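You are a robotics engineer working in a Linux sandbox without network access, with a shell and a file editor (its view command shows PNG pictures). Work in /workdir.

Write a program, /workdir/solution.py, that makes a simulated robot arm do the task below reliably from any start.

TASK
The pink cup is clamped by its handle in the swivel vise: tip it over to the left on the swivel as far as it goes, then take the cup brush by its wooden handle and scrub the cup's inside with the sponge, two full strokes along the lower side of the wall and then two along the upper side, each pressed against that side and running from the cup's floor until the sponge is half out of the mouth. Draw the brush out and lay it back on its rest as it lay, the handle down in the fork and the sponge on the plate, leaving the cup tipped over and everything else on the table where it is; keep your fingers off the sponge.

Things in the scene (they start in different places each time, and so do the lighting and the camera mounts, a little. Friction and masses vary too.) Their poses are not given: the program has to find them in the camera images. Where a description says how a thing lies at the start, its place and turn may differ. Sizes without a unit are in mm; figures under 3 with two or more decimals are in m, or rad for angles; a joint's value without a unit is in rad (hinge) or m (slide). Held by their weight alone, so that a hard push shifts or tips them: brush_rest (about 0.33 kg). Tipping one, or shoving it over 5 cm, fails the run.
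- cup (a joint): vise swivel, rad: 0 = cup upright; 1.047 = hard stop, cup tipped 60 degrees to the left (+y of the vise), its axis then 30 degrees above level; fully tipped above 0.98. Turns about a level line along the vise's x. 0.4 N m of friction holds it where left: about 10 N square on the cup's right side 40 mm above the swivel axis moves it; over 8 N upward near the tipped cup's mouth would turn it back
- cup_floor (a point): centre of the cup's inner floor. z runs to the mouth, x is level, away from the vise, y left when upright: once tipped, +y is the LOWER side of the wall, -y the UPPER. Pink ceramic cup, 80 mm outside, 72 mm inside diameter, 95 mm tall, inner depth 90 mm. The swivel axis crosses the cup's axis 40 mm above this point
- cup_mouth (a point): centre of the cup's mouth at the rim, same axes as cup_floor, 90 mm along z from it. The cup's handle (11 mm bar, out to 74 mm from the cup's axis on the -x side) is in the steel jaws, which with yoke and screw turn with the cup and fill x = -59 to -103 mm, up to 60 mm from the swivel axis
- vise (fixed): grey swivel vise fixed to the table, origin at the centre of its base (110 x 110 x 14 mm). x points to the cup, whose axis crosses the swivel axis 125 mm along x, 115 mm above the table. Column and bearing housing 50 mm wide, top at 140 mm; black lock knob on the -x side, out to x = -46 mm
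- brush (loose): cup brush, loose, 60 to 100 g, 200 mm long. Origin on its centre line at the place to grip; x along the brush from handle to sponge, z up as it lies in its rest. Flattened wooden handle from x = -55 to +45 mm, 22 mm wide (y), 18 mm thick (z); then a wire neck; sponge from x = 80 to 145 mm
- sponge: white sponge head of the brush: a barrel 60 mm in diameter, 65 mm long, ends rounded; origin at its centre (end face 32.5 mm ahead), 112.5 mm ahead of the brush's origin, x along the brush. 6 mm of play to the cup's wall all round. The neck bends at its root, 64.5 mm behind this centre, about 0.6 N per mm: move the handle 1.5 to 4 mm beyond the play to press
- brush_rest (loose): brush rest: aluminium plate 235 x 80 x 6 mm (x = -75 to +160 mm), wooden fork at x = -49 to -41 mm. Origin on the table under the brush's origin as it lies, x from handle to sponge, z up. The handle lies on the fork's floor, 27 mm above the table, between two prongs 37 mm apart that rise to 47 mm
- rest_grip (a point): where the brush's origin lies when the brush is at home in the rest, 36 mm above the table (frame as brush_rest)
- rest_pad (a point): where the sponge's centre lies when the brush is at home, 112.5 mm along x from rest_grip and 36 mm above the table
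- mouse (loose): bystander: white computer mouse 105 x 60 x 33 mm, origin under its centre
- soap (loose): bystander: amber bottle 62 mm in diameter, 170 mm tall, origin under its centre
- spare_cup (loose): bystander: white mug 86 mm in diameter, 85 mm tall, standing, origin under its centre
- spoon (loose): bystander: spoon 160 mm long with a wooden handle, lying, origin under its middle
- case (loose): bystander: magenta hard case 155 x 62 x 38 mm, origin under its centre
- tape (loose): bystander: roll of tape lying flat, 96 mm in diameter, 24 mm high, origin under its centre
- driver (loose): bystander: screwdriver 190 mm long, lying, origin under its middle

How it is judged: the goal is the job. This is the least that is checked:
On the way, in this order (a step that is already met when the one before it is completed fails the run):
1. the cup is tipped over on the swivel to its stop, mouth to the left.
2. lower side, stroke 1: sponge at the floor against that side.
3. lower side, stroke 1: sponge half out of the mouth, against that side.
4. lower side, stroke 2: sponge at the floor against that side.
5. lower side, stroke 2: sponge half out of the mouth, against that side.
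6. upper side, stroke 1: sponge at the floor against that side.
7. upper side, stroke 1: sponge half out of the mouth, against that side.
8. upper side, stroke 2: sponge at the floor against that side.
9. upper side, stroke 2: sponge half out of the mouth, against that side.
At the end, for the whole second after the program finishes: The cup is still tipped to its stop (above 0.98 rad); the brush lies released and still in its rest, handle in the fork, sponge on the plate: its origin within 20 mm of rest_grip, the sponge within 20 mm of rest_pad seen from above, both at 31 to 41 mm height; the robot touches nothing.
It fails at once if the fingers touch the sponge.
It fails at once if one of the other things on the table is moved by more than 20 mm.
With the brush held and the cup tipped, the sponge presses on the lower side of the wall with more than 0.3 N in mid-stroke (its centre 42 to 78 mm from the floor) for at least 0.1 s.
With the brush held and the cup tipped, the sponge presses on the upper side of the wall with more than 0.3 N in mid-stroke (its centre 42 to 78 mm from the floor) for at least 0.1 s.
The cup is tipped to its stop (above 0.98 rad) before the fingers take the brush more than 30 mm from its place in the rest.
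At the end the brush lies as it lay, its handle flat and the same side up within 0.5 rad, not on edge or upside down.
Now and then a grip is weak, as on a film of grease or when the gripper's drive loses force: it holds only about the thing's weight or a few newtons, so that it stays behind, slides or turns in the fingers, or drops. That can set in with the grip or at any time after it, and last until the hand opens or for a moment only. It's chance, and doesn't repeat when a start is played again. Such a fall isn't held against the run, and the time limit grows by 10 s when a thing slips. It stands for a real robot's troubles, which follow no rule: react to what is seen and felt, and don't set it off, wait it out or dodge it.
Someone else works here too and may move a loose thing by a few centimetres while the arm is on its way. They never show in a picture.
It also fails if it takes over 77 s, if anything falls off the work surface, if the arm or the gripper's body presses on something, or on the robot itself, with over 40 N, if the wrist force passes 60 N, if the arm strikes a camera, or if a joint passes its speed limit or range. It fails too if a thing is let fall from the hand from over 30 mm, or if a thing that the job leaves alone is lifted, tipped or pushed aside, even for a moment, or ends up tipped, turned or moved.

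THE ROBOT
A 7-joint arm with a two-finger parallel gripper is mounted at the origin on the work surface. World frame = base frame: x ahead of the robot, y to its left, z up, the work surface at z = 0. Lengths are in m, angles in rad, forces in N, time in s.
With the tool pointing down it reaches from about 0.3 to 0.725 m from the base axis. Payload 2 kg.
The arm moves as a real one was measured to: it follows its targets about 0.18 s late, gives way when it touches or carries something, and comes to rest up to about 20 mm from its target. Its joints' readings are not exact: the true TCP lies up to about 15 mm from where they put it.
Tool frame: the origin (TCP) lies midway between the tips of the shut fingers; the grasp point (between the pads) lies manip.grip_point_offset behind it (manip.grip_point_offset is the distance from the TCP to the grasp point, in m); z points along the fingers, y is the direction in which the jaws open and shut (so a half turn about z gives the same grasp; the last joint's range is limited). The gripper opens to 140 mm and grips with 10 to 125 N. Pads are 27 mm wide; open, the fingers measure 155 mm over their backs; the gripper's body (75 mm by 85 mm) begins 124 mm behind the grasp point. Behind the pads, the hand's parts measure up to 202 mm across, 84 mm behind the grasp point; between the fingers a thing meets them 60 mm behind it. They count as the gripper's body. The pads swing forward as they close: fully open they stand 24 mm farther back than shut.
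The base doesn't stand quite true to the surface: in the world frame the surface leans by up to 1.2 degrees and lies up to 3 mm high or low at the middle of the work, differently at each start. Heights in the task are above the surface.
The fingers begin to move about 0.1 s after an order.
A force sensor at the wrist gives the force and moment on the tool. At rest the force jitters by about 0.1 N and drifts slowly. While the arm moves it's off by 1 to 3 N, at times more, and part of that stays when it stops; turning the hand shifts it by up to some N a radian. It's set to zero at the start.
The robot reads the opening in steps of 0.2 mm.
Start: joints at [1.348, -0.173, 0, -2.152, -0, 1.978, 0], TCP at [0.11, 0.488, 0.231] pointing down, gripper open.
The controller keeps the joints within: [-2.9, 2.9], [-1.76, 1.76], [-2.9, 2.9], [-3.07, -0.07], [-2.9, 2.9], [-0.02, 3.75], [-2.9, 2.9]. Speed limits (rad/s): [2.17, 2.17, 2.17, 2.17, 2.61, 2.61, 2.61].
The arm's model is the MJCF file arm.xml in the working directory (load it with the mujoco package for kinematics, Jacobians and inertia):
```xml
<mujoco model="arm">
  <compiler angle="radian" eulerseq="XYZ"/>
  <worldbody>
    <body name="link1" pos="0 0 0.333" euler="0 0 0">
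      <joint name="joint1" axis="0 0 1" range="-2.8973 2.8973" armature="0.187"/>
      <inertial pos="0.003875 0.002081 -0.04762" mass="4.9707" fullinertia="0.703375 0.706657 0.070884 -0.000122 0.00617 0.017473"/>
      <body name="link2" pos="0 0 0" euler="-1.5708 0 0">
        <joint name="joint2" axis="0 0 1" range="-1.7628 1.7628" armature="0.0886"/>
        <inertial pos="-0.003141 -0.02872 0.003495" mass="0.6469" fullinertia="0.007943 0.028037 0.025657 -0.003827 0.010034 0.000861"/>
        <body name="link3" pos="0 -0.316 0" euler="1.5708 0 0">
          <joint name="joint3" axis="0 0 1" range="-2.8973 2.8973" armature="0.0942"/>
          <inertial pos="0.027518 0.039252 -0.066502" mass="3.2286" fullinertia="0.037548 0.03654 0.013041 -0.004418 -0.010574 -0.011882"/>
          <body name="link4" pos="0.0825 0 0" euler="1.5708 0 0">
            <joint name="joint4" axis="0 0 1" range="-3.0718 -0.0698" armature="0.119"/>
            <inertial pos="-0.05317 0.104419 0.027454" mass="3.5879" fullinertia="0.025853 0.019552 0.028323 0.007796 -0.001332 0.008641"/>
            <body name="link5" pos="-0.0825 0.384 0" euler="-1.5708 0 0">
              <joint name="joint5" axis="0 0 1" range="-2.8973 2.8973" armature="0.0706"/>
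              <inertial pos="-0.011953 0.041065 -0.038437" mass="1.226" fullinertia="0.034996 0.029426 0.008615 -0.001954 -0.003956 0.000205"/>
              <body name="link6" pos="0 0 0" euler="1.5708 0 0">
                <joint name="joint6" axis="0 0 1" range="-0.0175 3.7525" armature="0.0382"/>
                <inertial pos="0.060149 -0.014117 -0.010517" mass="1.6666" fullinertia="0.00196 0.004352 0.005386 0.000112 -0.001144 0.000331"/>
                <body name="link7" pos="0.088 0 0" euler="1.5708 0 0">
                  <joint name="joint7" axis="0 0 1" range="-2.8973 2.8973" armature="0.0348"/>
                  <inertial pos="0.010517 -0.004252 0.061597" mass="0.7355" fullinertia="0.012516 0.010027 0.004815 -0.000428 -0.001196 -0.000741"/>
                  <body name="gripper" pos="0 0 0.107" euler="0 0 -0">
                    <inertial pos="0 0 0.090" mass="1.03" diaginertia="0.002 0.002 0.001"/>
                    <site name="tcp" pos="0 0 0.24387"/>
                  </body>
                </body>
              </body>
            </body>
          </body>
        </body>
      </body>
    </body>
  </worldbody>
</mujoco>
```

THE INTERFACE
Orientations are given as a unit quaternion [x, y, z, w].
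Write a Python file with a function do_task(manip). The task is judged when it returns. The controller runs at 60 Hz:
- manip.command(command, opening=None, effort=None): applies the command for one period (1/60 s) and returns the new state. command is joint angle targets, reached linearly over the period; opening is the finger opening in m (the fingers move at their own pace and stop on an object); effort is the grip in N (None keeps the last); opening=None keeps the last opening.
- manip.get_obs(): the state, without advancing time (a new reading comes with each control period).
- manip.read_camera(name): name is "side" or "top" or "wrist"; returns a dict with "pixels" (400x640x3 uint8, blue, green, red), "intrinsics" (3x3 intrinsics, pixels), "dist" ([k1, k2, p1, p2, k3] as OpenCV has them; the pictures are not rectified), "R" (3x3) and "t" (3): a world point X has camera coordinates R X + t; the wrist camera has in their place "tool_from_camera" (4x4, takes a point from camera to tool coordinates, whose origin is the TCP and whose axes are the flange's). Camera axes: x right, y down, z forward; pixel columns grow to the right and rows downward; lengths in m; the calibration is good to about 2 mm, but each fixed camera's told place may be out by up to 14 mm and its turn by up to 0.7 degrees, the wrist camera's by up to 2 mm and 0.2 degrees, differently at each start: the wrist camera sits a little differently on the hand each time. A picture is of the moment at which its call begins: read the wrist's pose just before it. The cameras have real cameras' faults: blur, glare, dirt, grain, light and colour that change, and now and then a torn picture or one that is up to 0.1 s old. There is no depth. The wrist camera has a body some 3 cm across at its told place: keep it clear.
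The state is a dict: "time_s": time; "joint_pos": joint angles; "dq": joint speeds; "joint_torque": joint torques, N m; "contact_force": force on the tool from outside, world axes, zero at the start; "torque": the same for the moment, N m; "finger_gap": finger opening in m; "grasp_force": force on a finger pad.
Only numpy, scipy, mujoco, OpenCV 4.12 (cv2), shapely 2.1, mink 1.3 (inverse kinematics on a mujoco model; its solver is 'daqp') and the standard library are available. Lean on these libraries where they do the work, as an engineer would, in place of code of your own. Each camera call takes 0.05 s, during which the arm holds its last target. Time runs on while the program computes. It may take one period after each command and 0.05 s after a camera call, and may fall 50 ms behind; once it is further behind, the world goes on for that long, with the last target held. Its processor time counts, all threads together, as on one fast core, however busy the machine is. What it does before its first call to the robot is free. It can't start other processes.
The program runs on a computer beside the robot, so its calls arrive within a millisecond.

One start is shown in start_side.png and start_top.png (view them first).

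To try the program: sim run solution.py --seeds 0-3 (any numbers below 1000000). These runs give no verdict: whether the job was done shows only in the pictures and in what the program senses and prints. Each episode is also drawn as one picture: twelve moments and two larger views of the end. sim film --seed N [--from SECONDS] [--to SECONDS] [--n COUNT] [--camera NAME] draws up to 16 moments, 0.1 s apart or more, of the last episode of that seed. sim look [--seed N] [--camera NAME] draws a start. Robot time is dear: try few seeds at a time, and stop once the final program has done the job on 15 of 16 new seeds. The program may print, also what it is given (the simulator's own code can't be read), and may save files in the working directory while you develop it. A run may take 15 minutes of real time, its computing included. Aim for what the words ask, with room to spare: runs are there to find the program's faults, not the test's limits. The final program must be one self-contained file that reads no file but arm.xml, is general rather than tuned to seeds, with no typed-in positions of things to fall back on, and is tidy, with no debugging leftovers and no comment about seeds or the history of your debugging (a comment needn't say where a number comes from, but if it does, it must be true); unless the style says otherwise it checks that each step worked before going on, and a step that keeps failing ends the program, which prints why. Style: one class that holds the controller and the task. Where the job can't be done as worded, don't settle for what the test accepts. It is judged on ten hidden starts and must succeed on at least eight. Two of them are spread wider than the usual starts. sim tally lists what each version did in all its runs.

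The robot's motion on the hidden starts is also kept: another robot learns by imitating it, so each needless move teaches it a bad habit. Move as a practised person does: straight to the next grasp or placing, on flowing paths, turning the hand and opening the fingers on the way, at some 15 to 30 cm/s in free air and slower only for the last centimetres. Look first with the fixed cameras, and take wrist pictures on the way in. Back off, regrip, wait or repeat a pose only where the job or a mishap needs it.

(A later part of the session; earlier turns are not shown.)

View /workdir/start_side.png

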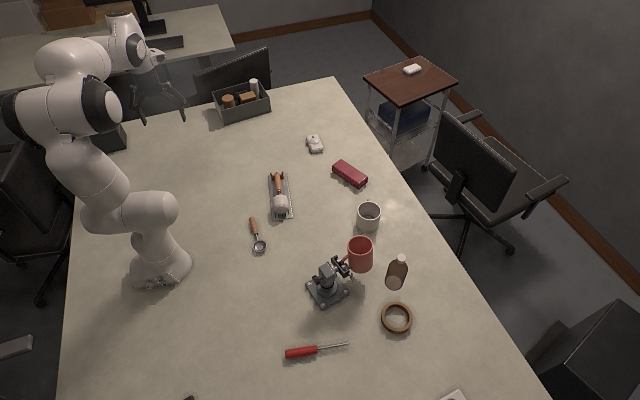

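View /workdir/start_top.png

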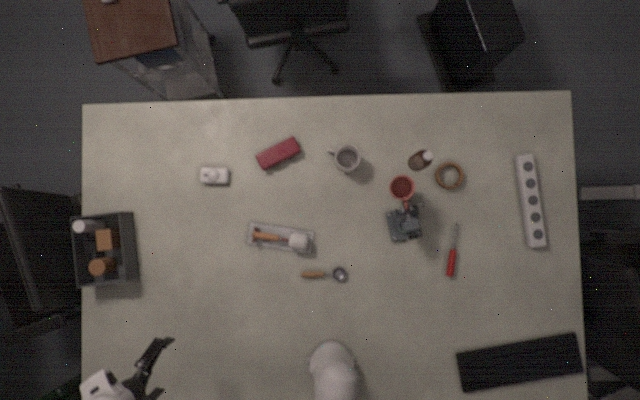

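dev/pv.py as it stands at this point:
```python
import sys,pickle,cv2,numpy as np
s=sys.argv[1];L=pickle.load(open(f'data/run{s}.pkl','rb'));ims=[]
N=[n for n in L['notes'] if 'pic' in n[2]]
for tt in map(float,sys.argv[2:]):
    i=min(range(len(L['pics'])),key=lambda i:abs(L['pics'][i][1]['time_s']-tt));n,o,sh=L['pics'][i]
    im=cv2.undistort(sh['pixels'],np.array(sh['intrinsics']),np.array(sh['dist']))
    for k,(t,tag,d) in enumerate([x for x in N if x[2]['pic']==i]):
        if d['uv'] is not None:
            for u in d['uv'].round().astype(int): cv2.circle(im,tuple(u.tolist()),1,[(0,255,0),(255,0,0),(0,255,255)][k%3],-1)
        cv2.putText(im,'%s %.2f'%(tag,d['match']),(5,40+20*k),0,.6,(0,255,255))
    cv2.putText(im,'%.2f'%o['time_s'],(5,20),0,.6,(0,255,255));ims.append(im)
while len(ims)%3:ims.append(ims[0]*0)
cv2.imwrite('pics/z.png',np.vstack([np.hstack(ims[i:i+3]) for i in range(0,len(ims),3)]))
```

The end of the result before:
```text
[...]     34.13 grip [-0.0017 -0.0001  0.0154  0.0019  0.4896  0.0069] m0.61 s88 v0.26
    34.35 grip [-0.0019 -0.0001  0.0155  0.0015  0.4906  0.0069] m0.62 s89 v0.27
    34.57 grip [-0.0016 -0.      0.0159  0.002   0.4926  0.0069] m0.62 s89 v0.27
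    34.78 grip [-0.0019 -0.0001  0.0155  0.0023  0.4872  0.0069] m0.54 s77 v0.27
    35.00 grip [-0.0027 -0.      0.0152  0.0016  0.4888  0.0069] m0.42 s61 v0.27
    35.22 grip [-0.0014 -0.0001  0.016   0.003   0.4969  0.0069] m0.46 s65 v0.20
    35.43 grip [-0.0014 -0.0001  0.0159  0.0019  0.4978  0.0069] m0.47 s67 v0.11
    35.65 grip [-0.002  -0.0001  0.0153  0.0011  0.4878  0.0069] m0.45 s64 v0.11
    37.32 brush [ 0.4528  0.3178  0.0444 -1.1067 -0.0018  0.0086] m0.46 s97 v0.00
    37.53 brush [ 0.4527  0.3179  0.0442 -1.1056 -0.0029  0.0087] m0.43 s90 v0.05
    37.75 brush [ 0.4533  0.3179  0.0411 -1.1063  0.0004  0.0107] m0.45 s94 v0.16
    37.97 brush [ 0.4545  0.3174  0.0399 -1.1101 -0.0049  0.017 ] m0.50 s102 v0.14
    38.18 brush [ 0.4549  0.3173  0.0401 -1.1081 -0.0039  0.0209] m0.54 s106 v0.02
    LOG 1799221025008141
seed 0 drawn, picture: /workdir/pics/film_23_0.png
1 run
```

View /workdir/pics/film_23_0.png

View /workdir/pics/p0.png

```bash
cd /workdir; python3 dev/pv.py 0 3.98 4.85 7.43 7.87 13.12 13.92 16.72 17.37 20.1 22.35 28.57 35.43
```

View /workdir/pics/z.png

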